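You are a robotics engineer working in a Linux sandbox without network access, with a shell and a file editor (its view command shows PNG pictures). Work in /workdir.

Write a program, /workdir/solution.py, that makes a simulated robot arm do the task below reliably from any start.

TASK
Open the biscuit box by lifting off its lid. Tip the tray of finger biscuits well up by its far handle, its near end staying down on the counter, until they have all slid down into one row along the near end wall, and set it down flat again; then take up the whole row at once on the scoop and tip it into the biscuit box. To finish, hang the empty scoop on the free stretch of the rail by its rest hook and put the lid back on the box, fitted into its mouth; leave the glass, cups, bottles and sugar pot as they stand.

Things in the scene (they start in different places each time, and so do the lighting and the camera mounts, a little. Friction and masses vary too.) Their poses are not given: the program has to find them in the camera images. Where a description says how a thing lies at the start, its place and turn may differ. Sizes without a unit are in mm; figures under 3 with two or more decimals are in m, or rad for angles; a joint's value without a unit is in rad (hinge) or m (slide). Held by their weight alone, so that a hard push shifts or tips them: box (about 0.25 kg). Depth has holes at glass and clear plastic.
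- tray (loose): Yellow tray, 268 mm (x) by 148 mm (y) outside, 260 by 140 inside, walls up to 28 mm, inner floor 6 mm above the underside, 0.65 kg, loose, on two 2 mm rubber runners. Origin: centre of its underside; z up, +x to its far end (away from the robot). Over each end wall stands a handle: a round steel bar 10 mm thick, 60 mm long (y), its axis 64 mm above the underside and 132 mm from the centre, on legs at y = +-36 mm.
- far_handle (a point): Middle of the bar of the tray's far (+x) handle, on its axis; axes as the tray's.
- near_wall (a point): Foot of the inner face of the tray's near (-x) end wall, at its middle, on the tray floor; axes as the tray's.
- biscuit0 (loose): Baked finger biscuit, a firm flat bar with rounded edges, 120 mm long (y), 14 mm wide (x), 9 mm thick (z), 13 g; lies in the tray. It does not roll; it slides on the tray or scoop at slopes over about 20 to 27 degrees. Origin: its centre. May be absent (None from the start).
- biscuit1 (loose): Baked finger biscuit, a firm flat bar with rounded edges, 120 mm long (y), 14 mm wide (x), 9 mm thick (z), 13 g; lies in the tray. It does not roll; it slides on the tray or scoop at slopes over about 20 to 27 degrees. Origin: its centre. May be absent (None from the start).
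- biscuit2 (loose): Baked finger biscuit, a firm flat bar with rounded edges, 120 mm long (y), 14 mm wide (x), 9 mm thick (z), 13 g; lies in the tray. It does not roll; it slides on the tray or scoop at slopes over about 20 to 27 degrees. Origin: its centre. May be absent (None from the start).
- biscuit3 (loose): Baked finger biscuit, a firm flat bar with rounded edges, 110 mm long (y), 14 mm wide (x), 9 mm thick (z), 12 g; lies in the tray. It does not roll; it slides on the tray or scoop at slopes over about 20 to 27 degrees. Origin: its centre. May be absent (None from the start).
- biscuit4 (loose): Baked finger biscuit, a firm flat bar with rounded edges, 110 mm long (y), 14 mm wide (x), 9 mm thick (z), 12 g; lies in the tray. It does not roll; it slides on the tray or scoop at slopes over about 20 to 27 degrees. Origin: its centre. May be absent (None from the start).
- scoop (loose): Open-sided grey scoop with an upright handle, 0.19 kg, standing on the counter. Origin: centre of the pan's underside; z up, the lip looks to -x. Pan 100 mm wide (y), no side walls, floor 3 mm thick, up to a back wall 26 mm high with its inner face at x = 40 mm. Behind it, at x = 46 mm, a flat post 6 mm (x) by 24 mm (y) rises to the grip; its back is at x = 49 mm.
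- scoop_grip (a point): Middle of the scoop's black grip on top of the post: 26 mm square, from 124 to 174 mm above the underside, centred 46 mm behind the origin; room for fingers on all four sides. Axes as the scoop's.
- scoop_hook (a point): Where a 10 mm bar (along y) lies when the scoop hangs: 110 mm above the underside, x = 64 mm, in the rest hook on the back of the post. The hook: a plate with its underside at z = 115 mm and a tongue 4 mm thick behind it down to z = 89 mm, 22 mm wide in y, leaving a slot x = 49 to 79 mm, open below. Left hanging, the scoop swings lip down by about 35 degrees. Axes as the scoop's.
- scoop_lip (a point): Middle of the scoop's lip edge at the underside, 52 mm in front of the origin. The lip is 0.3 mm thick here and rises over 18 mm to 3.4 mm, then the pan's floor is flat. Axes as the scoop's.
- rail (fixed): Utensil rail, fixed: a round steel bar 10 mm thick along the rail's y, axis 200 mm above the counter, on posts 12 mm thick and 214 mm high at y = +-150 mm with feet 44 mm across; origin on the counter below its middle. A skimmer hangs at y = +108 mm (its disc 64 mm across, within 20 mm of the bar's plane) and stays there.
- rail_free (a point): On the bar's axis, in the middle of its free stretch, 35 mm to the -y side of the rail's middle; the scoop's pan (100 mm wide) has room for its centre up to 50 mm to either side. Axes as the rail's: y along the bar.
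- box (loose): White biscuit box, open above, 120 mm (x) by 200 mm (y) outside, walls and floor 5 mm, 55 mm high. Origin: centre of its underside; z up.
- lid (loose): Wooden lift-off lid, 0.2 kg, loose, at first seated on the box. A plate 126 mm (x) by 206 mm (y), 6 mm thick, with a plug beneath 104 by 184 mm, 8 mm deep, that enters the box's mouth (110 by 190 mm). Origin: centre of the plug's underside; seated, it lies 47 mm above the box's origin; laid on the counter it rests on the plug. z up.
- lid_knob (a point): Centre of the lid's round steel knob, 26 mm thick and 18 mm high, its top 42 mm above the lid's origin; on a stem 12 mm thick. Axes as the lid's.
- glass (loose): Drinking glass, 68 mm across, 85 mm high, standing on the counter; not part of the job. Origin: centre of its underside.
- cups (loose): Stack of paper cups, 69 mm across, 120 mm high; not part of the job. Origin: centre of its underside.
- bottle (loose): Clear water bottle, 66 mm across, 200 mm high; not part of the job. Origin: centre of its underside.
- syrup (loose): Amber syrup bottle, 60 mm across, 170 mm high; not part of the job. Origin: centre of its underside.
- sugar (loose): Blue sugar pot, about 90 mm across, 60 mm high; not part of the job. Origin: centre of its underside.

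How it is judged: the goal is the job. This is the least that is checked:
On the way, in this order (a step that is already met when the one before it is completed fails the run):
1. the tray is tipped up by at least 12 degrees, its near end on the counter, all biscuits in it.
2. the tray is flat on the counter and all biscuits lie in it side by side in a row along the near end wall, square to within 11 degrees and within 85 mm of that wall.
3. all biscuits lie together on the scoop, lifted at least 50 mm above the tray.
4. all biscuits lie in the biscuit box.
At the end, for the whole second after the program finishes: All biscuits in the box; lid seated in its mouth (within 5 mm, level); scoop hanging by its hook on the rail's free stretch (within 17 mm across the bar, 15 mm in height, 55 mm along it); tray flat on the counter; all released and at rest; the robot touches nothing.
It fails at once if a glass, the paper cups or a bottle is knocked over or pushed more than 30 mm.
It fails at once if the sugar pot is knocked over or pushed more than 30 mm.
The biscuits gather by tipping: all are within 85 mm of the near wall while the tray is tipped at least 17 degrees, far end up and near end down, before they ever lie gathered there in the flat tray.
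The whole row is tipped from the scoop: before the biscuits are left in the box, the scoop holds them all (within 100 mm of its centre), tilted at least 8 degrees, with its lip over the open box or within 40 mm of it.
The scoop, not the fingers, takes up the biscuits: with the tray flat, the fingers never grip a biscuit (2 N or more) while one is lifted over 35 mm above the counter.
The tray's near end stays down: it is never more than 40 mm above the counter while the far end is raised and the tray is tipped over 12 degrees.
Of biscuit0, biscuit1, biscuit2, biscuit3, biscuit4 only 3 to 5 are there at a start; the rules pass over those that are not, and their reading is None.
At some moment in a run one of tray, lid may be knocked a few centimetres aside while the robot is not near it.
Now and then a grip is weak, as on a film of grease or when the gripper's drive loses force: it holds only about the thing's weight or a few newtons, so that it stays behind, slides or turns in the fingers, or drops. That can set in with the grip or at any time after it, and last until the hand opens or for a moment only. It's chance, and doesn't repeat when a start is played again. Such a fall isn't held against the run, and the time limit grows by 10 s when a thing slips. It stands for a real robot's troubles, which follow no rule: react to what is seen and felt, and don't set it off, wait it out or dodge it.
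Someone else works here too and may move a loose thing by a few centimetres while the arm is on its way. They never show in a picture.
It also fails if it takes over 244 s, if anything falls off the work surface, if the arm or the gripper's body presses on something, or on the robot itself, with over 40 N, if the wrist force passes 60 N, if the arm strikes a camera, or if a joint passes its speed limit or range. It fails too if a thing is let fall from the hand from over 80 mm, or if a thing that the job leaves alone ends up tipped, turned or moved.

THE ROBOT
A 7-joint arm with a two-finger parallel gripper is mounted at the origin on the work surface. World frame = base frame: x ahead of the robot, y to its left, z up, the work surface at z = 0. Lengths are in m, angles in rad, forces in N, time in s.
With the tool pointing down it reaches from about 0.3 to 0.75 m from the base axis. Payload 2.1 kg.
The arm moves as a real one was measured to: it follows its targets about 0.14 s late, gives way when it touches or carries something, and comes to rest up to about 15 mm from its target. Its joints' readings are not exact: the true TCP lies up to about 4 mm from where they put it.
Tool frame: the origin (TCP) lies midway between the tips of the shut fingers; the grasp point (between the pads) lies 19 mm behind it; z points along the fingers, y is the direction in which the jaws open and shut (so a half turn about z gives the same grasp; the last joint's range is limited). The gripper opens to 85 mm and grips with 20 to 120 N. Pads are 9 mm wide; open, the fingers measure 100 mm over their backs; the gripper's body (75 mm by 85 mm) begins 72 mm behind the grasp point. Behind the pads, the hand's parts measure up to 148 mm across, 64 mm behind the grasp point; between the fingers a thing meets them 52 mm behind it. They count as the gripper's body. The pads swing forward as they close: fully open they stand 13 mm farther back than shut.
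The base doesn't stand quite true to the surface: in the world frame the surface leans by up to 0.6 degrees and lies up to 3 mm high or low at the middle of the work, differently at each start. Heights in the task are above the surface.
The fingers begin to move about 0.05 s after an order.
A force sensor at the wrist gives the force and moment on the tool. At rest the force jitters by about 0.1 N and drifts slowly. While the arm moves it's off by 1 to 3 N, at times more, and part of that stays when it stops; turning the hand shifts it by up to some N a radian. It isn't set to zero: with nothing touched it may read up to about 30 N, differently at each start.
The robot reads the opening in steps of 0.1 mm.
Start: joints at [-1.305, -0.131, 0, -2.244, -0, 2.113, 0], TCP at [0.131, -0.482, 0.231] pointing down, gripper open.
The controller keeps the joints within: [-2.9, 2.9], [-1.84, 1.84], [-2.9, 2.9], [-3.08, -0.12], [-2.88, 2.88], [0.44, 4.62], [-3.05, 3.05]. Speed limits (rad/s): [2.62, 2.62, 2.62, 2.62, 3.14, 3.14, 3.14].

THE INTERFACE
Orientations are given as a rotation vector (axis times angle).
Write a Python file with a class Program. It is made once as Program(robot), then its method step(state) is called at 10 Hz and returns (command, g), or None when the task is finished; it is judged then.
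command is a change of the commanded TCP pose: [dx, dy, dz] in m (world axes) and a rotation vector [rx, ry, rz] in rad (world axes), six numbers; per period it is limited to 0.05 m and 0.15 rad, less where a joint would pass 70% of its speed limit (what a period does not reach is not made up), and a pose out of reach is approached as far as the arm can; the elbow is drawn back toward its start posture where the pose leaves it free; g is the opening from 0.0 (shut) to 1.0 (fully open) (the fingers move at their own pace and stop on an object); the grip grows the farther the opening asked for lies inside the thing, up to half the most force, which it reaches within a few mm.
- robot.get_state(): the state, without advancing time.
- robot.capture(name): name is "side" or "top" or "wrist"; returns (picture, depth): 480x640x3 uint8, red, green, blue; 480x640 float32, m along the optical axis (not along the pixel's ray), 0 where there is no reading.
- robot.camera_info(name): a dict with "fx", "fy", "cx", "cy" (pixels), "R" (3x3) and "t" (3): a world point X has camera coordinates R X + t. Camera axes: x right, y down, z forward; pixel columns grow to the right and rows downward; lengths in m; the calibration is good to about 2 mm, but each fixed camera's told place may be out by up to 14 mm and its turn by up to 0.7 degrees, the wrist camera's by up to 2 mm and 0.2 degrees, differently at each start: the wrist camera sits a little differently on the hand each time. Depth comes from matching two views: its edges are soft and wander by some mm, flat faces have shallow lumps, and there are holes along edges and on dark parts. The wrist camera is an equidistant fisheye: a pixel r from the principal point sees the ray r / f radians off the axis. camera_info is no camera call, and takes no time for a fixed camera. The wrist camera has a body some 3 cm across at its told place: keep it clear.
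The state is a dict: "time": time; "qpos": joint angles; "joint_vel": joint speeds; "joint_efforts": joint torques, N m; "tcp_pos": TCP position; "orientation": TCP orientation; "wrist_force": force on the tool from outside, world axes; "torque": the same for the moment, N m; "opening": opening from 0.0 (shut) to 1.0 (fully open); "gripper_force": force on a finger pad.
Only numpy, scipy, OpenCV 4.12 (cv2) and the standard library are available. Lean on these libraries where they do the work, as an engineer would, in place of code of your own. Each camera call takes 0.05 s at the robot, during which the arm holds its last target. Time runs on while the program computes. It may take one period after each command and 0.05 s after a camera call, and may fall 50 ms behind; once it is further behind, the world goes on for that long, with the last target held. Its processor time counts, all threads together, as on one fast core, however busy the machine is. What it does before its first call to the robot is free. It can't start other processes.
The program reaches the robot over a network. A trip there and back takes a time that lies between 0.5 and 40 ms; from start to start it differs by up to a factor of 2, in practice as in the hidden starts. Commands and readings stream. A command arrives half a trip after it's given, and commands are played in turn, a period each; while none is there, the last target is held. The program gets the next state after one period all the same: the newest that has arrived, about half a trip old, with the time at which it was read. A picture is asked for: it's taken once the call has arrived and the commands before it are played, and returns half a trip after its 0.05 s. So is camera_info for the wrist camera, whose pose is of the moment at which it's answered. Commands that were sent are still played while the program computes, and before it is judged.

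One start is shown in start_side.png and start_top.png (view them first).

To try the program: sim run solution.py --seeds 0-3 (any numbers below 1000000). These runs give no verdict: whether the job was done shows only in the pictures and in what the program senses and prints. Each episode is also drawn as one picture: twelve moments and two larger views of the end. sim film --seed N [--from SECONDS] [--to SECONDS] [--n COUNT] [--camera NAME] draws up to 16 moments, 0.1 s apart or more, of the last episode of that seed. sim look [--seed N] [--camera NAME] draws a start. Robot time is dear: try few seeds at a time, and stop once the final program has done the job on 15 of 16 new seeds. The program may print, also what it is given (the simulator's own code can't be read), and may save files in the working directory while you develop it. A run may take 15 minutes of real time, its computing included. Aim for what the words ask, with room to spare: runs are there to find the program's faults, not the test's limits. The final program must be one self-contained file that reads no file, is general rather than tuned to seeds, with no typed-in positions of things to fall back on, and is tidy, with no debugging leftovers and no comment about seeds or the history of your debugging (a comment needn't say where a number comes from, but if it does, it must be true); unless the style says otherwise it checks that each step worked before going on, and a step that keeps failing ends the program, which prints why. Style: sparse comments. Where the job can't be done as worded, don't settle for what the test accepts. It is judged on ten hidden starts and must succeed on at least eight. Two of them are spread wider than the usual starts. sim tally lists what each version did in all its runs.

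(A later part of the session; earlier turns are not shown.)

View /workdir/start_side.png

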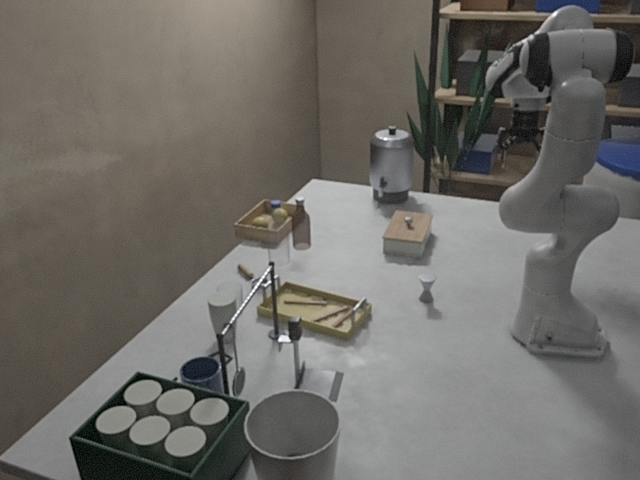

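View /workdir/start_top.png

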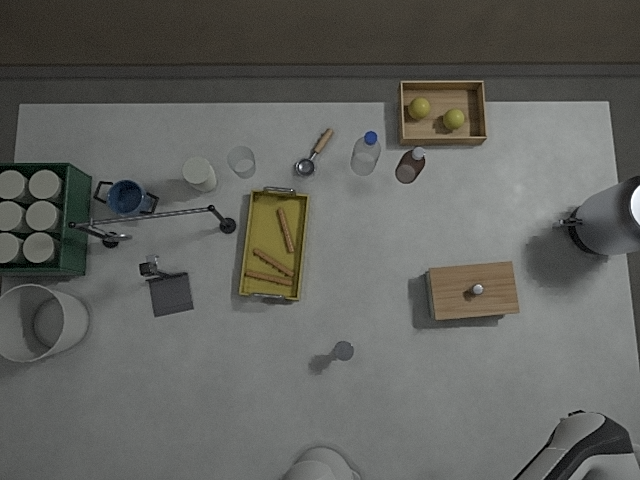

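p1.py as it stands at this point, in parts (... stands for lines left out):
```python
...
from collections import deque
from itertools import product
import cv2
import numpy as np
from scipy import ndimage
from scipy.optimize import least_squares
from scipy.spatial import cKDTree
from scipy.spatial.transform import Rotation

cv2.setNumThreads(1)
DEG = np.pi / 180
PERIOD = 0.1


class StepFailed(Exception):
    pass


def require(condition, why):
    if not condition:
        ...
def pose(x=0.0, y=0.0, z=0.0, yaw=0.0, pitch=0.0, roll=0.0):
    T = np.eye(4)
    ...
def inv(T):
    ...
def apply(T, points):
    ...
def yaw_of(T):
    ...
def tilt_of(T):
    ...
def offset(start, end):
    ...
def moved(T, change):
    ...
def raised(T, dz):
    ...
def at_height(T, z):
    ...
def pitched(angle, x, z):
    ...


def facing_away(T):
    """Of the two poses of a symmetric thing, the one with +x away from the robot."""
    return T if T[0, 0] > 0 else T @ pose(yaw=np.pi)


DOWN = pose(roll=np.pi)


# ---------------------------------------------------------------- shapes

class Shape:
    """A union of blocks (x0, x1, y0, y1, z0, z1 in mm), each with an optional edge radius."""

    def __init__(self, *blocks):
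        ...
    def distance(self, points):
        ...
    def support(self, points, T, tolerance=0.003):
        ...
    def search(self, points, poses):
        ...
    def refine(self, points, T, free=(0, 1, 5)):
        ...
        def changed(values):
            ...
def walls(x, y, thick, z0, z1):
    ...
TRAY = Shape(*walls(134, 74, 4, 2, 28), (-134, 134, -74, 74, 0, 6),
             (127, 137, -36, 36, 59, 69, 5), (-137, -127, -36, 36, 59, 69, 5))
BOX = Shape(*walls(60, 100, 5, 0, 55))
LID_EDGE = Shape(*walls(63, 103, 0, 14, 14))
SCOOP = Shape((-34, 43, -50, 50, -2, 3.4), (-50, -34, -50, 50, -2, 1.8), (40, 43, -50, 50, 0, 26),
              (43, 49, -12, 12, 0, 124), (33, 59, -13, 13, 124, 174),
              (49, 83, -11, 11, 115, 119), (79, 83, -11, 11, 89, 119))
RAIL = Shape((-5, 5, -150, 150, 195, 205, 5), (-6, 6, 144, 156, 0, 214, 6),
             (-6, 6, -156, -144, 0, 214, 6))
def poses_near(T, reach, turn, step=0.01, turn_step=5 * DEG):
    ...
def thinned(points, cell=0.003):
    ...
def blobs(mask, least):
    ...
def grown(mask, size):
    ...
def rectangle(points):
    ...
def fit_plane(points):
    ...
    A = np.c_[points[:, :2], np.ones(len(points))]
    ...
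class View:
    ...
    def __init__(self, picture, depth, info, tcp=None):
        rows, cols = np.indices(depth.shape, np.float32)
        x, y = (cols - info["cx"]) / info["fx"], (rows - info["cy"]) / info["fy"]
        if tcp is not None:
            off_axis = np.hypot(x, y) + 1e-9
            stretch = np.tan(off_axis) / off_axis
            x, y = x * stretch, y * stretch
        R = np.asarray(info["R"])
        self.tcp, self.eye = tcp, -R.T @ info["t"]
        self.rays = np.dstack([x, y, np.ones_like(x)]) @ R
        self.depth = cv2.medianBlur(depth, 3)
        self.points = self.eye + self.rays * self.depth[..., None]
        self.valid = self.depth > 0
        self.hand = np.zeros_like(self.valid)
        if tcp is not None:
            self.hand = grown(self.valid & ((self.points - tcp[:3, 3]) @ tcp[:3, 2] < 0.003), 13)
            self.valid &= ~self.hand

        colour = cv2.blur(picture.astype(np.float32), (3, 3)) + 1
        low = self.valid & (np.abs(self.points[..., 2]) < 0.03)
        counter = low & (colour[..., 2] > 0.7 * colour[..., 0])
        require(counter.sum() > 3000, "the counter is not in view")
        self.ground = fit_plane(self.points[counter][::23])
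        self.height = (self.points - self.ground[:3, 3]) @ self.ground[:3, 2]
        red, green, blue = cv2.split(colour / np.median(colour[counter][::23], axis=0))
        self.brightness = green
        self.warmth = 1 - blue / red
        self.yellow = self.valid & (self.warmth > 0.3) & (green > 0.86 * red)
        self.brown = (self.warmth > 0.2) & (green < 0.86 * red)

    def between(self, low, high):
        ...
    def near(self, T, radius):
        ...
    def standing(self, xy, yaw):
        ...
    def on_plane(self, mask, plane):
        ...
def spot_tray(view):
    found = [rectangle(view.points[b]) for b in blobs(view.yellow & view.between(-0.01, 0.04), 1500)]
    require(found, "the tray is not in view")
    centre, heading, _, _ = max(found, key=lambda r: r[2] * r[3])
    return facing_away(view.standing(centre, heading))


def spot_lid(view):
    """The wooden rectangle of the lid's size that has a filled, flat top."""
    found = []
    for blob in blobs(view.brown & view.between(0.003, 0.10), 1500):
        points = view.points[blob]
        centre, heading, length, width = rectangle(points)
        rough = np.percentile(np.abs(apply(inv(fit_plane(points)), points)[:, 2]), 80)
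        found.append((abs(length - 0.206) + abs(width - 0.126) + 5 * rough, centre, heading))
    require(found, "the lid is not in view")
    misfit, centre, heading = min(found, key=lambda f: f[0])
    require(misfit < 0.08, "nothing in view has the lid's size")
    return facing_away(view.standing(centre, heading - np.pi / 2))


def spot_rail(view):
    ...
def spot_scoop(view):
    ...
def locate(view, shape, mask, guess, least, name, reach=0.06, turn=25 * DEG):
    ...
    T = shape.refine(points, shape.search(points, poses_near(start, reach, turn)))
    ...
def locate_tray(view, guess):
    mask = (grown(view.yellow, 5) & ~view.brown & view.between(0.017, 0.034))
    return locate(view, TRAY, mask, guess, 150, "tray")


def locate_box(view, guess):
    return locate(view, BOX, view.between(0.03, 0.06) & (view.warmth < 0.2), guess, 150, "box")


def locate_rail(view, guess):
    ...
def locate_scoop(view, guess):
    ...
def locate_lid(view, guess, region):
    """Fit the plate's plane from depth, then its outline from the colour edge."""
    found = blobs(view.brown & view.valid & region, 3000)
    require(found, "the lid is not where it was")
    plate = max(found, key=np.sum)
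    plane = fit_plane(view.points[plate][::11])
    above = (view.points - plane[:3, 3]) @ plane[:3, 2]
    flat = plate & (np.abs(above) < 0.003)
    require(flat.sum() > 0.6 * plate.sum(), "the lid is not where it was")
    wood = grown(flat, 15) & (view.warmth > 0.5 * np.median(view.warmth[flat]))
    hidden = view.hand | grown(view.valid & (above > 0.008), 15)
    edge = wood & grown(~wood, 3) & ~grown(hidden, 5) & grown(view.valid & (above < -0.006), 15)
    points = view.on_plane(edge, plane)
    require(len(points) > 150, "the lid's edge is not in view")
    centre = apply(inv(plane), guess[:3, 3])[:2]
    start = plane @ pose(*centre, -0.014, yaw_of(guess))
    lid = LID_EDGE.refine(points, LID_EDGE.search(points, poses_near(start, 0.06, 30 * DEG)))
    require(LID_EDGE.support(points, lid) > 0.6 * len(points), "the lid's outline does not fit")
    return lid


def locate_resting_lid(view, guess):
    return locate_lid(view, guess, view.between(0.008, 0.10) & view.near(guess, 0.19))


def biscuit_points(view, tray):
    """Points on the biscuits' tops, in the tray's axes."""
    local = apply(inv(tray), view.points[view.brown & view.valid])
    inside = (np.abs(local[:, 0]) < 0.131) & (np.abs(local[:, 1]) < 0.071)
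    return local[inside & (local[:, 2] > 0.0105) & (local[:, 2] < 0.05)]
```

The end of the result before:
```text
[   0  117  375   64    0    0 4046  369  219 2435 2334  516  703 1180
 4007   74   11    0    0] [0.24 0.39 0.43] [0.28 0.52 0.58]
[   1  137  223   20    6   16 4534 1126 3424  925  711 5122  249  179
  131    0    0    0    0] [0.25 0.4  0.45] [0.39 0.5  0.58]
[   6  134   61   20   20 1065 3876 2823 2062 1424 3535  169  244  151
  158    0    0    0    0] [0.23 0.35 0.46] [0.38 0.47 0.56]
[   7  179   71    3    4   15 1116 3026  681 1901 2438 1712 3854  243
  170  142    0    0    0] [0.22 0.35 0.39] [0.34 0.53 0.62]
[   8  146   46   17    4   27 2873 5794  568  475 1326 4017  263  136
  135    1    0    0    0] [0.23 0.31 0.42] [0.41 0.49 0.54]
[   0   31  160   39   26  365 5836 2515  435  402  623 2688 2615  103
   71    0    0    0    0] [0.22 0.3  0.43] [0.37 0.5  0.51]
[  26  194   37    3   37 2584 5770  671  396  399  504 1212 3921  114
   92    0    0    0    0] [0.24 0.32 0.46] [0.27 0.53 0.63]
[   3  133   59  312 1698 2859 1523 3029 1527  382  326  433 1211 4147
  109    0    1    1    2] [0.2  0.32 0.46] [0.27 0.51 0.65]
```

```bash
cd /workdir; python3 - <<'E'
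s=open('p1.py').read()
s=s.replace('''        self.yellow = self.valid & (self.warmth > 0.3) & (green > 0.86 * red)
        self.brown = (self.warmth > 0.2) & (green < 0.86 * red)
''','''        self.hue = (green - blue) / np.maximum(red - blue, 1e-3)
        self.warm = self.valid & (self.warmth > 0.17)
''')
s=s.replace('''    found = [rectangle(view.points[b]) for b in blobs(view.yellow & view.between(-0.01, 0.04), 1500)]
    require(found, "the tray is not in view")
    centre, heading, _, _ = max(found, key=lambda r: r[2] * r[3])
''','''    mask = view.warm & view.between(-0.01, 0.04) & view.near(BASE, REACH)
    found = [rectangle(view.points[blob]) for blob in blobs(mask, 1500)]
    require(found, "the tray is not in view")
    centre, heading, _, _ = min(found, key=lambda r: abs(r[2] - 0.268) + abs(r[3] - 0.148))
''')
s=s.replace("blobs(view.brown & view.between(0.003, 0.10), 1500)","blobs(view.warm & view.between(0.003, 0.10) & view.near(BASE, REACH), 1500)")
s=s.replace("DOWN = pose(roll=np.pi)\n","BASE = np.eye(4)\nDOWN = pose(roll=np.pi)\n")
s=s.replace("PERIOD = 0.1\n","PERIOD = 0.1\nREACH = 0.85\n")
s=s.replace('''    mask = (grown(view.yellow, 5) & ~view.brown & view.between(0.017, 0.034))
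    return locate(view, TRAY, mask, guess, 150, "tray")''','''    return locate(view, TRAY, view.warm & view.between(0.019, 0.034), guess, 150, "tray")''')
s=s.replace("(view.warmth < 0.2), guess","~view.warm, guess")
s=s.replace("blobs(view.brown & view.valid & region","blobs(view.warm & region")
i=s.index("def biscuit_points")
s=s[:i]+'''def biscuit_points(view, tray):
    """Points on the biscuits' tops, in the tray's axes."""
    local, hue = apply(inv(tray), view.points[view.warm]), view.hue[view.warm]
    inside = (np.abs(local[:, 0]) < 0.13) & (np.abs(local[:, 1]) < 0.07) & (local[:, 2] < 0.05)
    floor = inside & (local[:, 2] < 0.009)
    require(floor.sum() > 500, "the tray's floor is not in view")
    return local[inside & (local[:, 2] > 0.011) & (hue < np.median(hue[floor]) - 0.1)]


def separate_biscuits(points):
    """(x, y, turn from square) of each biscuit, by matching and erasing bars one at a time."""
    cell, corner = 0.002, np.array([-0.14, -0.08])
    raster = np.zeros((141, 81), np.float32)
    raster[tuple(np.rint((points[:, :2] - corner) / cell).astype(int).T)] = 1
    x, y = np.mgrid[-32:33, -32:33] * cell
    turns = np.arange(-90, 90, 4) * DEG

    def bar(turn, width, length):
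        across, along = x * np.cos(turn) + y * np.sin(turn), y * np.cos(turn) - x * np.sin(turn)
        return np.float32((np.abs(across) < width / 2) & (np.abs(along) < length / 2))

    bars = [bar(turn, 0.012, 0.112) for turn in turns]
    found = []
    for _ in range(5):
        cover = np.array([cv2.filter2D(raster, -1, b / b.sum(), borderType=cv2.BORDER_CONSTANT)
                          for b in bars])
        if cover.max() < 0.5:
            break
        k, i, j = np.unravel_index(cover.argmax(), cover.shape)
        found.append((*(corner + cell * np.array([i, j])), turns[k]))
        padded = np.pad(raster, 32)
        padded[i:i + 65, j:j + 65] *= 1 - bar(turns[k], 0.015, 0.125)
        raster = padded[32:-32, 32:-32].copy()
    return np.array(found).reshape(-1, 3)


def locate_held_scoop(view, expected):
    """The scoop in the hand; it may have slid down or turned about the jaws' axis."""
    local = apply(inv(expected), view.points[view.valid & ~grown(view.warm, 7) & (view.height > 0.03)])
    close = (np.abs(local[:, 1]) < 0.055) & (np.abs(local[:, 0]) < 0.11) & (local[:, 2] > -0.06)
    points = thinned(apply(expected, local[close]))
    require(len(points) > 150, "the scoop is not in the hand")
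    starts = [expected @ pitched(angle, 0.046, 0.145) @ pose(z=dz)
              for angle in np.arange(-30, 21, 2) * DEG for dz in np.arange(-0.044, 0.01, 0.004)]
    scoop = SCOOP.refine(points, SCOOP.search(points, starts), range(6))
    require(SCOOP.support(points, scoop) > 150, "the scoop is not in the hand")
    return scoop


class Obstacles:
    """What stands on the counter, as points with heights, from the top camera."""

    def __init__(self, view):
        inner = view.near(BASE, 1.0) & ~view.near(BASE, 0.2)
        solid = inner & view.between(0.012, 0.45)
        solid = cv2.morphologyEx(solid.astype(np.uint8), cv2.MORPH_OPEN, np.ones((2, 2))) > 0
        clear = cv2.morphologyEx((view.depth == 0).astype(np.uint8), cv2.MORPH_OPEN, np.ones((9, 9)))
        glassy = view.on_plane(clear > 0, raised(view.ground, 0.05))
        glassy[:, 2] = 0.10
        self.points = thinned(np.r_[np.c_[view.points[solid][:, :2], view.height[solid]], glassy], 0.01)
        self.bare = thinned(view.points[view.between(-0.008, 0.008)] * [1, 1, 0], 0.01)

    def forget(self, T, half_x, half_y, top):
        local = np.abs(apply(inv(at_height(T, 0)), self.points))
        self.points = self.points[(local > [half_x, half_y, top]).any(1)]

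    def add(self, T, shape, top):
        grid = np.mgrid[shape.low[0]:shape.high[0]:0.01, shape.low[1]:shape.high[1]:0.01, 0:1]
        self.points = np.r_[self.points, apply(at_height(T, top), grid.reshape(3, -1).T)]

    def gap(self, point, above):
        """Level distance from `point` to the nearest thing taller than `above`."""
        tall = self.points[self.points[:, 2] > above]
        return np.linalg.norm(tall[:, :2] - point[:2], axis=1).min(initial=1.0)

    def tallest_along(self, corners, radius):
        """The tallest thing that a path passes closer than it is to either end of the path."""
        path = np.concatenate([np.linspace(a, b, 40) for a, b in zip(corners, corners[1:])])
        xy = self.points[:, :2]
        passing = cKDTree(path).query(xy)[0]
        ends = cKDTree([corners[0], corners[-1]]).query(xy)[0]
        return self.points[(passing < radius) & (passing < ends - 0.003), 2].max(initial=0.0)

    def route(self, start, end, radius, least):
        """Corners and height of a low way from start to end, round tall things if that is lower."""
        options = []
        for back_start, back_end in product((0, 0.05, 0.10, 0.15), repeat=2):
            corners = [start, start - [back_start, 0], end - [back_end, 0], end]
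            if min(np.linalg.norm(c) for c in corners[1:3]) > 0.33 or not back_start + back_end:
                height = max(least, self.tallest_along(corners, radius) + 0.035)
                options.append((height + 0.2 * (back_start + back_end), height, corners))
        return min(options, key=lambda o: o[0])[1:]

    def parking(self, box):
        """A bare patch of counter for the lid, well clear of everything and close to the box."""
        footprint = np.mgrid[-0.063:0.064:0.021, -0.103:0.104:0.0206, 0:1].reshape(3, -1).T
        spots = np.mgrid[0.1:0.65:0.02, -0.55:0.55:0.02].reshape(2, -1).T
        radius = np.linalg.norm(spots, axis=1)
        spots = spots[(radius > 0.35) & (radius < 0.62)]
        covered = spots[:, None] + apply(pose(yaw=yaw_of(box)), footprint)[:, :2]
        room = cKDTree(self.points[:, :2]).query(covered)[0].min(1)
        unseen = cKDTree(self.bare[:, :2]).query(covered)[0].max(1)
        merit = 6 * np.minimum(room, 0.07) - np.linalg.norm(spots - box[:2, 3], axis=1)
        merit[(room < 0.03) | (unseen > 0.03)] = -np.inf
        require(np.isfinite(merit.max()), "there is no room to put the lid down")
        return pose(*spots[merit.argmax()], yaw=yaw_of(box))
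'''
open('p1.py','w').write(s)
E
cat > p2.py <<'E'


# ---------------------------------------------------------------- arm

class Arm:
    """Motions as generators of commands. A slow integral term takes out the arm's resting error."""

    def __init__(self, robot):
        self.robot = robot
        self.forces = deque(maxlen=3)
        self.sense(robot.get_state())
        self.target = self.commanded = self.tcp
        self.past = deque([self.tcp] * 3, maxlen=3)
        self.bias = np.zeros(6)
        self.jaws = 1.0
        self.held_width = None
        self.tare()

    def sense(self, state):
        self.state = state
        self.tcp = moved(BASE, np.r_[state["tcp_pos"], state["orientation"]])
        self.width = state["opening"] * JAW_SPAN
        self.forces.append(np.array(state["wrist_force"]))

    def tare(self):
        self.zero = np.mean(self.forces, axis=0)

    @property
    def force(self):
        return self.forces[-1] - self.zero

    def tick(self, target=None, correct=1.0):
        """One period. `correct` weighs the integral term per axis: 0 where the hand is in contact."""
        target = self.target if target is None else target
        lagging = 0.4 * offset(self.tcp, self.past[1]) + 0.6 * offset(self.tcp, self.past[0])
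        travel = offset(self.past[0], target)
        haste = np.linalg.norm(travel[:3]) / 0.03 + np.linalg.norm(travel[3:]) / 0.12
        self.bias += 0.3 / (1 + haste ** 2) * correct * lagging
        self.bias = np.clip(self.bias, -BIAS_LIMIT, BIAS_LIMIT)
        self.target = target
        self.past.append(target)
        command = offset(self.commanded, moved(target, self.bias))
        command /= max(1, np.linalg.norm(command[:3]) / 0.05, np.linalg.norm(command[3:]) / 0.15)
        self.commanded = moved(self.commanded, command)
        yield command, self.jaws
        if self.held_width and self.width < 0.5 * self.held_width:
            self.held_width = None
            raise StepFailed("the thing slipped out of the fingers")
        if np.linalg.norm(self.force) > 25:
            self.stay()
            self.bias[:] = 0
            self.tare()
            raise StepFailed("the hand ran into something")

    def stay(self):
        """Aim at where the hand is."""
        self.target = self.tcp
        self.past.extend([self.tcp] * 3)

    def wait(self, seconds, correct=1.0):
        for _ in range(round(seconds / PERIOD)):
            yield from self.tick(correct=correct)

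    def follow(self, path, seconds, correct=1.0):
        """Run along path(0..1), starting and ending gently."""
        count = max(2, int(np.ceil(seconds / PERIOD)))
        for u in np.arange(1, count + 1) / count:
            yield from self.tick(path(0.5 - 0.5 * np.cos(np.pi * u)), correct)

    def move(self, goal, speed=0.25, correct=1.0):
        start, change = self.target, offset(self.target, goal)
        length, angle = np.linalg.norm(change[:3]), np.linalg.norm(change[3:])
        seconds = max(length / speed, angle / 0.8, 1.4 * np.sqrt(length / speed * 0.5))
        if length > 1e-4 or angle > 1e-3:
            yield from self.follow(lambda u: moved(start, u * change), seconds, correct)

    def settle(self, tolerance=0.001, seconds=1.5):
        for count in range(round(seconds / PERIOD)):
            yield from self.tick()
            error = offset(self.tcp, self.target)
            if count >= 2 and np.linalg.norm(error[:3]) + 0.12 * np.linalg.norm(error[3:]) < tolerance:
                break

    def travel(self, goal):
        """Bring the empty hand to `goal` over everything on the counter."""
        if np.linalg.norm(goal[:2, 3] - self.target[:2, 3]) > 0.08:
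            yield from self.move(at_height(self.target, max(self.target[2, 3], TRAVEL_HEIGHT)))
            above = at_height(goal, max(goal[2, 3], TRAVEL_HEIGHT))
            middle = moved(self.target, offset(self.target, above) / 2)
            radius = np.linalg.norm(middle[:2, 3])
            if radius < 0.33 or abs(yaw_of(above) - yaw_of(self.target)) > 2.6:
                yield from self.move(pose(*middle[:2, 3] * max(1, 0.4 / radius), middle[2, 3]) @ DOWN)
            yield from self.move(above, 0.3)
        yield from self.move(goal)

    def feel_down(self, goal, beyond, speed=0.025, force=3.0):
        """Go down through `goal` until something is felt; returns how far above it that was."""
        yield from self.wait(0.2)
        self.tare()
        start = self.target[2, 3]
        for z in np.arange(start, goal[2, 3] - beyond, -speed * PERIOD):
            yield from self.tick(at_height(goal, z))
            if self.force[2] > force:
                break
        else:
            yield from self.wait(0.2)
        self.target = at_height(goal, self.tcp[2, 3])
        self.past.extend([self.target] * 3)
        return self.tcp[2, 3] - goal[2, 3]

    def reach(self, goal):
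        """The last, straight stretch to a grasp; backs off if the fingers land on something."""
        self.tare()
        start, change = self.target, offset(self.target, goal)
        count = int(np.linalg.norm(change[:3]) / 0.007) + 3
        for u in np.arange(1, count + 1) / count:
            yield from self.tick(moved(start, (0.5 - 0.5 * np.cos(np.pi * u)) * change))
            if np.linalg.norm(self.force) > 8:
                yield from self.move(start)
                raise StepFailed("the fingers landed on something")
        yield from self.settle(0.0012, 1.0)

    def set_jaws(self, width):
        self.jaws = width / JAW_SPAN
        for count in range(15):
            before = self.width
            yield from self.tick(correct=0)
            if count >= 2 and abs(self.width - before) < 0.0003:
                break

    def grip(self, width, name):
        yield from self.set_jaws(0.0)
        require(abs(self.width - width) < 0.005, f"the fingers missed the {name}")
        self.held_width = width

    def release(self, width):
        self.held_width = None
        yield from self.set_jaws(width)

    def look(self, tolerance=0.003):
        yield from self.settle(tolerance, 0.8)
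        yield from self.wait(0.2, correct=0)
        self.tare()
        picture, depth = self.robot.capture("wrist")
        info = self.robot.camera_info("wrist")
        self.sense(self.robot.get_state())
        return View(picture, depth, info, self.tcp)


JAW_SPAN = 0.085
TRAVEL_HEIGHT = 0.27
BIAS_LIMIT = np.array([0.025] * 3 + [0.06] * 3)
SIDEWAYS = np.array([1, 1, 0, 1, 1, 1])
E
cat > p3.py <<'E'


# ---------------------------------------------------------------- the job

LID_GRASP = pose(z=0.019) @ DOWN
SCOOP_GRASP = pose(0.046, 0, 0.128) @ DOWN
CAMERA_IN_HAND = np.array([-0.07, 0.025, -0.172])


class Program:
    def __init__(self, robot):
        self.robot = robot
        self.arm = Arm(robot)
        self.in_hand = None
        self.job = self.run()

    def step(self, state):
        self.arm.sense(state)
        return next(self.job, None)

    def run(self):
        for stage in (self.survey, self.open_box, self.gather, self.transfer, self.hang_scoop,
                      self.close_box):
            for attempt in range(4):
                try:
                    if attempt:
                        yield from self.recover()
                    yield from stage()
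                    break
                except StepFailed as failure:
                    print(f"{stage.__name__}, try {attempt + 1}: {failure}")
            else:
                print(f"Giving up: {stage.__name__} keeps failing.")
                return
        print("Done.")

    def recover(self):
        arm = self.arm
        if not arm.held_width:
            yield from arm.release(0.05)
            yield from arm.move(raised(arm.target, 0.08))

    def top_view(self):
        return View(*self.robot.capture("top"), self.robot.camera_info("top"))

    def survey(self):
        yield from self.arm.wait(0.1)
        view = self.top_view()
        self.tray, self.rail, self.scoop = spot_tray(view), spot_rail(view), spot_scoop(view)
        self.box = self.lid = spot_lid(view)
        self.obstacles = Obstacles(view)
        self.parking = self.obstacles.parking(self.box)
        self.obstacles.forget(self.scoop @ pose(0.015), 0.085, 0.065, 0.19)
        self.obstacles.forget(self.box, 0.08, 0.12, 0.10)
        self.obstacles.add(self.box, BOX, 0.055)

    def carry(self, goal, radius, least, speed=0.2):
        """Take the thing in the hand to above `goal`, no higher than the way needs."""
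        arm, grasp = self.arm, inv(self.in_hand)
        start = arm.target @ self.in_hand
        height, corners = self.obstacles.route(start[:2, 3], goal[:2, 3], radius, least)
        yield from arm.move(at_height(start, height) @ grasp, speed)
        for corner, heading in zip(corners[1:], (start, goal, goal)):
            T = heading.copy()
            T[:3, 3] = *corner, height
            if heading is goal or np.any(corner != corners[0]):
                yield from arm.move(T @ grasp, speed)

    # ------------------------------------------------------------ lid

    def pick_lid(self):
        arm = self.arm
        arm.jaws = 1.0
        yield from arm.travel(at_height(self.lid, TRAVEL_HEIGHT) @ DOWN)
        self.lid = locate_resting_lid((yield from arm.look()), self.lid)
        yield from arm.move(raised(self.lid @ LID_GRASP, 0.07))
        self.lid = locate_resting_lid((yield from arm.look()), self.lid)
        arm.jaws = 0.06 / JAW_SPAN
        yield from arm.move(raised(self.lid @ LID_GRASP, 0.05))
        yield from arm.reach(self.lid @ LID_GRASP)
        yield from arm.grip(0.026, "lid's knob")
        self.in_hand = inv(LID_GRASP)
        yield from arm.move(raised(arm.target, 0.03), 0.06)

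    def measure_held_lid(self, view):
        expected = view.tcp @ self.in_hand
        region = np.abs((view.points - expected[:3, 3]) @ expected[:3, 2] - 0.008) < 0.03
        self.in_hand = inv(view.tcp) @ locate_lid(view, expected, region)

    def put_lid(self, place, beyond):
        """Lower the lid on to `place`; returns how far above it the lid came to rest."""
        arm = self.arm
        goal = place @ inv(self.in_hand)
        yield from arm.move(raised(goal, 0.02))
        yield from arm.settle(0.0008)
        return (yield from arm.feel_down(goal, beyond))

    def open_box(self):
        arm = self.arm
        if not arm.held_width:
            yield from self.pick_lid()
        yield from self.carry(self.parking, 0.135, 0.085)
        yield from arm.move(at_height(self.parking, 0.06) @ inv(self.in_hand))
        view = yield from arm.look()
        self.measure_held_lid(view)
        self.lid = view.standing(self.parking[:2, 3], yaw_of(self.parking))
        yield from self.put_lid(self.lid, 0.01)
        yield from arm.release(0.07)
        yield from arm.move(raised(arm.target, 0.15))
        view = yield from arm.look()
        self.lid = locate_resting_lid(view, self.lid)
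        require(apply(inv(view.ground), self.lid[:3, 3])[2] < 0.01, "the lid is not on the counter")

    # ------------------------------------------------------------ tray

    def handle_grasp(self, side):
        return pose(0.132, 0, 0.064, pitch=-8 * DEG) @ pose(z=-0.017, yaw=side * np.pi / 2) @ DOWN

    def inspect_tray(self, side):
        arm = self.arm
        arm.jaws = 1.0
        above = at_height(self.tray, TRAVEL_HEIGHT) @ pose(yaw=side * np.pi / 2) @ pose(0.045)
        yield from arm.travel(above @ DOWN)
        view = yield from arm.look()
        self.tray = locate_tray(view, self.tray)
        points = biscuit_points(view, self.tray)
        return points, separate_biscuits(points)

    def tip_tray(self, side, angle):
        arm = self.arm
        grasp = self.handle_grasp(side)
        arm.jaws = 0.045 / JAW_SPAN
        yield from arm.move(raised(self.tray @ grasp, 0.19))
        yield from arm.move(self.tray @ grasp @ pose(z=-0.07))
        self.tray = locate_tray((yield from arm.look()), self.tray)
        yield from arm.move(self.tray @ grasp @ pose(z=-0.05))
        yield from arm.reach(self.tray @ grasp)
        yield from arm.grip(0.010, "tray's handle")

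        def tipped(tilt, swing=0.0):
            sink = -0.002 * min(1.0, tilt / (10 * DEG))
            return self.tray @ pose(z=sink) @ pitched(-tilt, -0.134, 0.002) @ grasp

        yield from arm.follow(lambda u: tipped(u * angle), 2.2)
        yield from arm.wait(1.0)
        self.top_view()
        yield from arm.look()
        yield from arm.follow(lambda u: tipped((1 - u) * angle + u * 2 * DEG), 2.6)
        yield from arm.feel_down(self.tray @ grasp, 0.003)
        yield from arm.release(0.04)
        yield from arm.move(arm.target @ pose(z=-0.07))

    def gather(self):
        side = max((-1, 1), key=lambda s: self.obstacles.gap(
            apply(self.tray @ self.handle_grasp(s), CAMERA_IN_HAND), 0.16))
        points, biscuits = yield from self.inspect_tray(side)
        self.count = len(biscuits)
        yield from self.tip_tray(side, 48 * DEG)
        points, biscuits = yield from self.inspect_tray(side)

    def transfer(self): yield from ()
    def hang_scoop(self): yield from ()

    def close_box(self):
        arm = self.arm
        if not arm.held_width:
            yield from self.pick_lid()
        yield from self.carry(self.box, 0.135, 0.10)
E
cat > dbg.py <<'E'


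import pickle as _pk, os as _os, sys as _sys
np.set_printoptions(precision=1,suppress=True,linewidth=200)
_D=dict(caps=[],log=[],ev=[]); _P=[None]
def _f(T):
    if isinstance(T,np.ndarray) and T.shape==(4,4): return np.r_[T[:3,3]*1e3,Rotation.from_matrix(T[:3,:3]).as_euler('ZYX',degrees=True)]
    if isinstance(T,tuple): return [_f(t) for t in T]
    if isinstance(T,np.ndarray) and T.ndim==2 and len(T)<8: return (T*[1e3,1e3,1/DEG]).round().tolist()
    if isinstance(T,np.ndarray): return T.shape
    if isinstance(T,float): return round(T*1e3,1)
    return T
def _t(): return '%.1f'%_P[0].arm.state['time'] if _P[0] else '0'
def _say(*a): _D['ev'].append(' '.join(map(str,(_t(),)+a)))
_print=print
def print(*a): _say('##',*a); _print(_t(),*a)
def _wrap(n):
    f=globals()[n]
    def g(*a,**k):
        r=f(*a,**k); _say('c%d'%(len(_D['caps'])-1),n,_f(r)); return r
    globals()[n]=g
for _n in 'spot_tray spot_lid spot_rail spot_scoop locate_tray locate_box locate_rail locate_scoop locate_lid locate_held_scoop separate_biscuits'.split(): _wrap(_n)
def _wrapg(C,n):
    f=getattr(C,n)
    def g(s,*a,**k):
        if C is _Prog: _say('>',n,[_f(x) for x in a if not isinstance(x,View)])
        r=yield from f(s,*a,**k)
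        if C is Arm: _say('  ',n,_f(r),'w',round(s.width*1e3,1),'F',s.force,'err',offset(s.tcp,s.target)*([1e3]*3+[1/DEG]*3))
        return r
    setattr(C,n,g)
import inspect as _i
_Prog=Program
for _n,_v in list(vars(Program).items()):
    if _i.isgeneratorfunction(_v) and _n!='run': _wrapg(Program,_n)
for _n in('feel_down','grip','reach'): _wrapg(Arm,_n)
_vi=View.__init__
def _v2(s,p,d,i,tcp=None):
    _D['caps'].append((p,d.astype('f4'),i,tcp,_t())); _vi(s,p,d,i,tcp)
View.__init__=_v2
class Program(_Prog):
    def __init__(s,r):
        _P[0]=s; super().__init__(r)
    def step(s,st):
        try: c=super().step(st)
        except Exception:
            import traceback; print(traceback.format_exc()); c=None
        _D['log'].append((st,s.arm.target,s.arm.bias.copy(),s.arm.zero,s.arm.jaws))
        if c is None or st['time']>235:
            _pk.dump(_D,open('d/run_SEED.pkl','wb')); open('d/run_SEED.txt','w').write('\n'.join(_D['ev'])+'\n'); return None
        return c
E
cat > go.sh <<'E'
#!/bin/bash
cd /workdir; cat p1.py p2.py p3.py > solution.py
one(){ cat solution.py dbg.py $EXTRA | sed "s/SEED/$1/g" > d/dev_$1.py; sim run d/dev_$1.py --seeds $1 > d/out_$1.txt 2>&1; }
export -f one
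printf '%s\n' "$@" | xargs -P 4 -I{} bash -c 'one {}'
for s in "$@"; do cat d/out_$s.txt; done
E
cat > caps.py <<'E'
import pickle,sys,cv2,numpy as np
I=[]
for a in sys.argv[1:]:
    s,_,ix=a.partition(':'); C=pickle.load(open(f'd/run_{s}.pkl','rb'))['caps']
    for i in (map(int,ix.split(',')) if ix else range(len(C))):
        im=C[i][0][...,::-1].copy(); im=np.clip(im*1.3,0,255).astype('u1'); cv2.putText(im,f's{s} c{i} t{C[i][4]}',(5,28),0,1,(0,0,255),2); I.append(im)
w=3 if len(I)<=6 else 4 if len(I)<=16 else 6
while len(I)%w: I.append(I[0]*0)
M=np.vstack([np.hstack(I[i:i+w]) for i in range(0,len(I),w)]); k=min(1,1800/M.shape[1])
cv2.imwrite('m.png',cv2.resize(M,None,fx=k,fy=k,interpolation=cv2.INTER_AREA))
E
chmod +x go.sh; time ./go.sh 1 2; cat d/run_1.txt d/run_2.txt; python3 caps.py 1 2
```

View /workdir/m.png

```text
seed 1: ran (49.32 s, 1.69 s of it while the program computed)
  peaks (forces smoothed over 0.04 s; joint_speed as a share of its limit): {'wrist_N': 13.81, 'joint_speed': 0.7}; upsets: ['lid knocked at 35.9 s']
  printed:
    48.0 Done.
seed 1 drawn, picture: /workdir/pics/film_4_1.png
1 run
seed 2: ran (72.17 s, 2.13 s of it while the program computed)
  peaks (forces smoothed over 0.04 s; joint_speed as a share of its limit): {'wrist_N': 13.58, 'joint_speed': 0.71}; upsets: ['lid knocked at 48.8 s']
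  printed:
    47.1 g, try 1: the fingers missed the lid's knob
    55.0 g, try 2: the fingers missed the lid's knob
    63.0 g, try 3: the fingers missed the lid's knob
    70.9 g, try 4: the fingers missed the lid's knob
    70.9 Giving up: g keeps failing.
seed 2 drawn, picture: /workdir/pics/film_3_2.png
1 run
0.0 > survey []
0.1 c0 spot_tray [566.5  90.3  -5.5  13.6   0.5   0.7]
0.1 c0 spot_rail [575.7 371.3  -3.   -4.4   0.7   0.5]
0.1 c0 spot_scoop [414.2 372.9  -1.3 -10.    0.7   0.4]
0.1 c0 spot_lid [ 583.9 -319.2   -9.4    1.6    0.6    0.5]
0.1 > open_box []
0.1 > pick_lid []
3.6 c1 locate_lid [ 586.  -324.1   48.     1.2    0.5    0.3]
5.6 c2 locate_lid [ 585.9 -324.2   48.2    1.3    0.4    0.3]
7.3    reach None w 60.0 F [ 0.1 -0.  -0.4] err [ 0.6 -0.5  0.6 -0.  -0.  -0. ]
7.8    grip None w 22.9 F [-0.2  0.3  0.6] err [ 0.1 -0.2  0.3  0.   0.1  0. ]
8.5 > carry [array([ 380. , -350. ,    0. ,    1.6,    0. ,    0. ]), 135.0, 85.0]
11.2 c3 locate_lid [ 381.5 -352.8   60.4    1.4   -0.3   -0.3]
11.2 > put_lid [array([ 380. , -350. ,    2.4,    1.6,    0.4,    0.3]), 10.0]
14.7    feel_down 0.2 w 22.9 F [0.  0.1 4. ] err [ 2.2 -2.4  0.   0.1  0.3  0. ]
16.7 c4 locate_lid [ 378.7 -346.8    2.5    1.7    0.3    0.3]
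16.7 > gather []
16.7 > inspect_tray [1]
20.6 c5 locate_tray [569.9  77.9   0.1  13.4   0.6   0.4]
20.6 c5 separate_biscuits [[-84.0, 10.0, 14.0], [-42.0, -4.0, 30.0], [38.0, -6.0, 26.0]]
20.6 > tip_tray [1, 837.8]
23.5 c6 locate_tray [570.1  76.8   1.3  13.3   0.6   0.4]
25.9    reach None w 45.0 F [ 0.1  0.1 -0.2] err [-2.1 -0.3 -0.3 -0.   0.1 -0. ]
26.4    grip None w 6.1 F [-1.9 -0.2  2.6] err [-0.8 -0.   0.4  0.  -0.1 -0. ]
33.9    feel_down -0.3 w 6.1 F [-2.4  0.4  4.8] err [-1.7 -0.5  0.   0.2 -1.9  0.1]
35.0 > inspect_tray [1]
37.5 c9 locate_tray [572.5  79.1   0.3  13.3   0.6   0.5]
37.5 c9 separate_biscuits [[-122.0, 6.0, -2.0], [-108.0, -6.0, -2.0], [-94.0, -12.0, -2.0]]
37.5 > transfer []
37.5 > hang_scoop []
37.5 > close_box []
37.5 > pick_lid []
41.2 c10 locate_lid [ 341.6 -289.2    3.     1.8    0.3    0.4]
43.2 c11 locate_lid [ 339.5 -290.7    2.9    1.5    0.4    0.2]
44.9    reach None w 60.0 F [ 0.1 -0.  -0.4] err [-0.3  0.2  0.2 -0.1 -0.   0.2]
45.4    grip None w 22.5 F [-0.6  0.5  2.1] err [-2.4  2.  -1.1 -0.1  0.2  0.1]
46.1 > carry [array([ 583.9, -319.2,   -9.4,    1.6,    0.6,    0.5]), 135.0, 100.0]
48.0 ## Done.
0.0 > survey []
0.1 c0 spot_tray [560.1  97.8   8.1  15.7  -0.4   0.5]
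0.1 c0 spot_rail [ 574.6 -225.2    4.8    3.4   -0.2    0.6]
0.1 c0 spot_scoop [ 435.1 -240.3    4.2    0.    -0.2    0.6]
0.1 c0 spot_lid [454.2 417.8  11.1  -8.4  -0.1   0.6]
0.1 > open_box []
0.1 > pick_lid []
5.5 c1 locate_lid [440.  403.2  49.1  -7.9   0.2   0.6]
7.2 c2 locate_lid [440.5 403.1  49.1  -7.8   0.3   0.6]
8.9    reach None w 60.0 F [-0.  -0.1 -0.5] err [-0.2 -0.5  0.5  0.  -0.1 -0. ]
9.4    grip None w 22.9 F [-1.  -1.   3.6] err [-0.6 -0.9  0.5 -0.   0.  -0. ]
10.1 > carry [array([240. , 370. ,   0. ,  -8.4,   0. ,   0. ]), 135.0, 85.0]
13.0 c3 locate_lid [242.  373.4  60.3  -8.6  -0.1   0.4]
13.0 > put_lid [array([240. , 370. ,   1.3,  -8.4,   0.2,   0.5]), 10.0]
16.3    feel_down 0.3 w 22.9 F [-1.4 -2.1 10.1] err [ 1.5  2.7  0.  -0.1  0.2  0.1]
18.3 c4 locate_lid [236.1 368.5   1.2  -8.6   0.3   0.5]
18.3 > gather []
18.3 > inspect_tray [-1]
21.7 c5 locate_tray [545.7  96.6   0.1  16.   -0.3   0.8]
21.7 c5 separate_biscuits [[-44.0, -10.0, -10.0], [-86.0, -8.0, -18.0], [46.0, 6.0, 58.0]]
21.7 > tip_tray [-1, 837.8]
24.5 c6 locate_tray [545.3  95.1   0.2  16.   -0.2   0.7]
26.9    reach None w 45.0 F [-0.3 -0.4 -0.2] err [-2.3 -0.3 -0.6 -0.   0.2 -0.4]
27.4    grip None w 6.2 F [-2.4 -0.7  2.9] err [-0.9 -0.   0.3  0.  -0.1 -0.3]
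35.2    feel_down -0.1 w 6.1 F [-2.7  0.3  1.9] err [-0.6 -0.6  0.   0.1 -2.7 -0. ]
36.3 > inspect_tray [-1]
39.0 c9 locate_tray [547.   96.8   0.3  16.1  -0.3   0.7]
39.0 c9 separate_biscuits [[-120.0, -6.0, -6.0], [-106.0, -10.0, -6.0], [-92.0, -8.0, -6.0]]
39.0 > transfer []
39.0 > hang_scoop []
39.0 > close_box []
39.0 > pick_lid []
42.2 c10 locate_lid [234.6 369.9   1.   -8.6   0.4   0.6]
44.3 c11 locate_lid [237.2 367.7   1.5  -8.6   0.2   0.5]
46.6    reach None w 60.0 F [ 0.2 -0.1 -0.3] err [-8.7 -0.6 -0.3  1.7  0.2  0.1]
47.1 ## g, try 1: the fingers missed the lid's knob
47.1 > recover []
48.1 > close_box []
48.1 > pick_lid []
50.1 c12 locate_lid [208.5 405.8   1.6  -8.3   0.3   0.6]
52.1 c13 locate_lid [210.2 404.3   1.8  -8.5   0.2   0.4]
54.5    reach None w 60.0 F [-0.2 -0.2  0.1] err [-8.3 -0.5  0.2  1.8  0.1  0. ]
55.0 ## g, try 2: the fingers missed the lid's knob
55.0 > recover []
56.0 > close_box []
56.0 > pick_lid []
58.0 c14 locate_lid [208.5 409.1   1.4  -8.1   0.4   0.5]
60.1 c15 locate_lid [210.8 407.9   1.8  -8.3   0.2   0.5]
62.5    reach None w 60.0 F [-0.1 -0.2 -0.2] err [-8.8 -0.6 -0.1  1.7  0.1 -0. ]
63.0 ## g, try 3: the fingers missed the lid's knob
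63.0 > recover []
64.0 > close_box []
64.0 > pick_lid []
65.9 c16 locate_lid [209.  413.    1.5  -8.1   0.3   0.5]
68.0 c17 locate_lid [211.4 411.8   1.9  -8.1   0.2   0.5]
70.4    reach None w 60.0 F [-0.4  0.1  0.1] err [-9.4  0.2  0.3  1.9  0.1  0. ]
70.9 ## g, try 4: the fingers missed the lid's knob
70.9 ## Giving up: g keeps failing.

real	1m46.724s
user	0m0.088s
sys	0m0.036s
```

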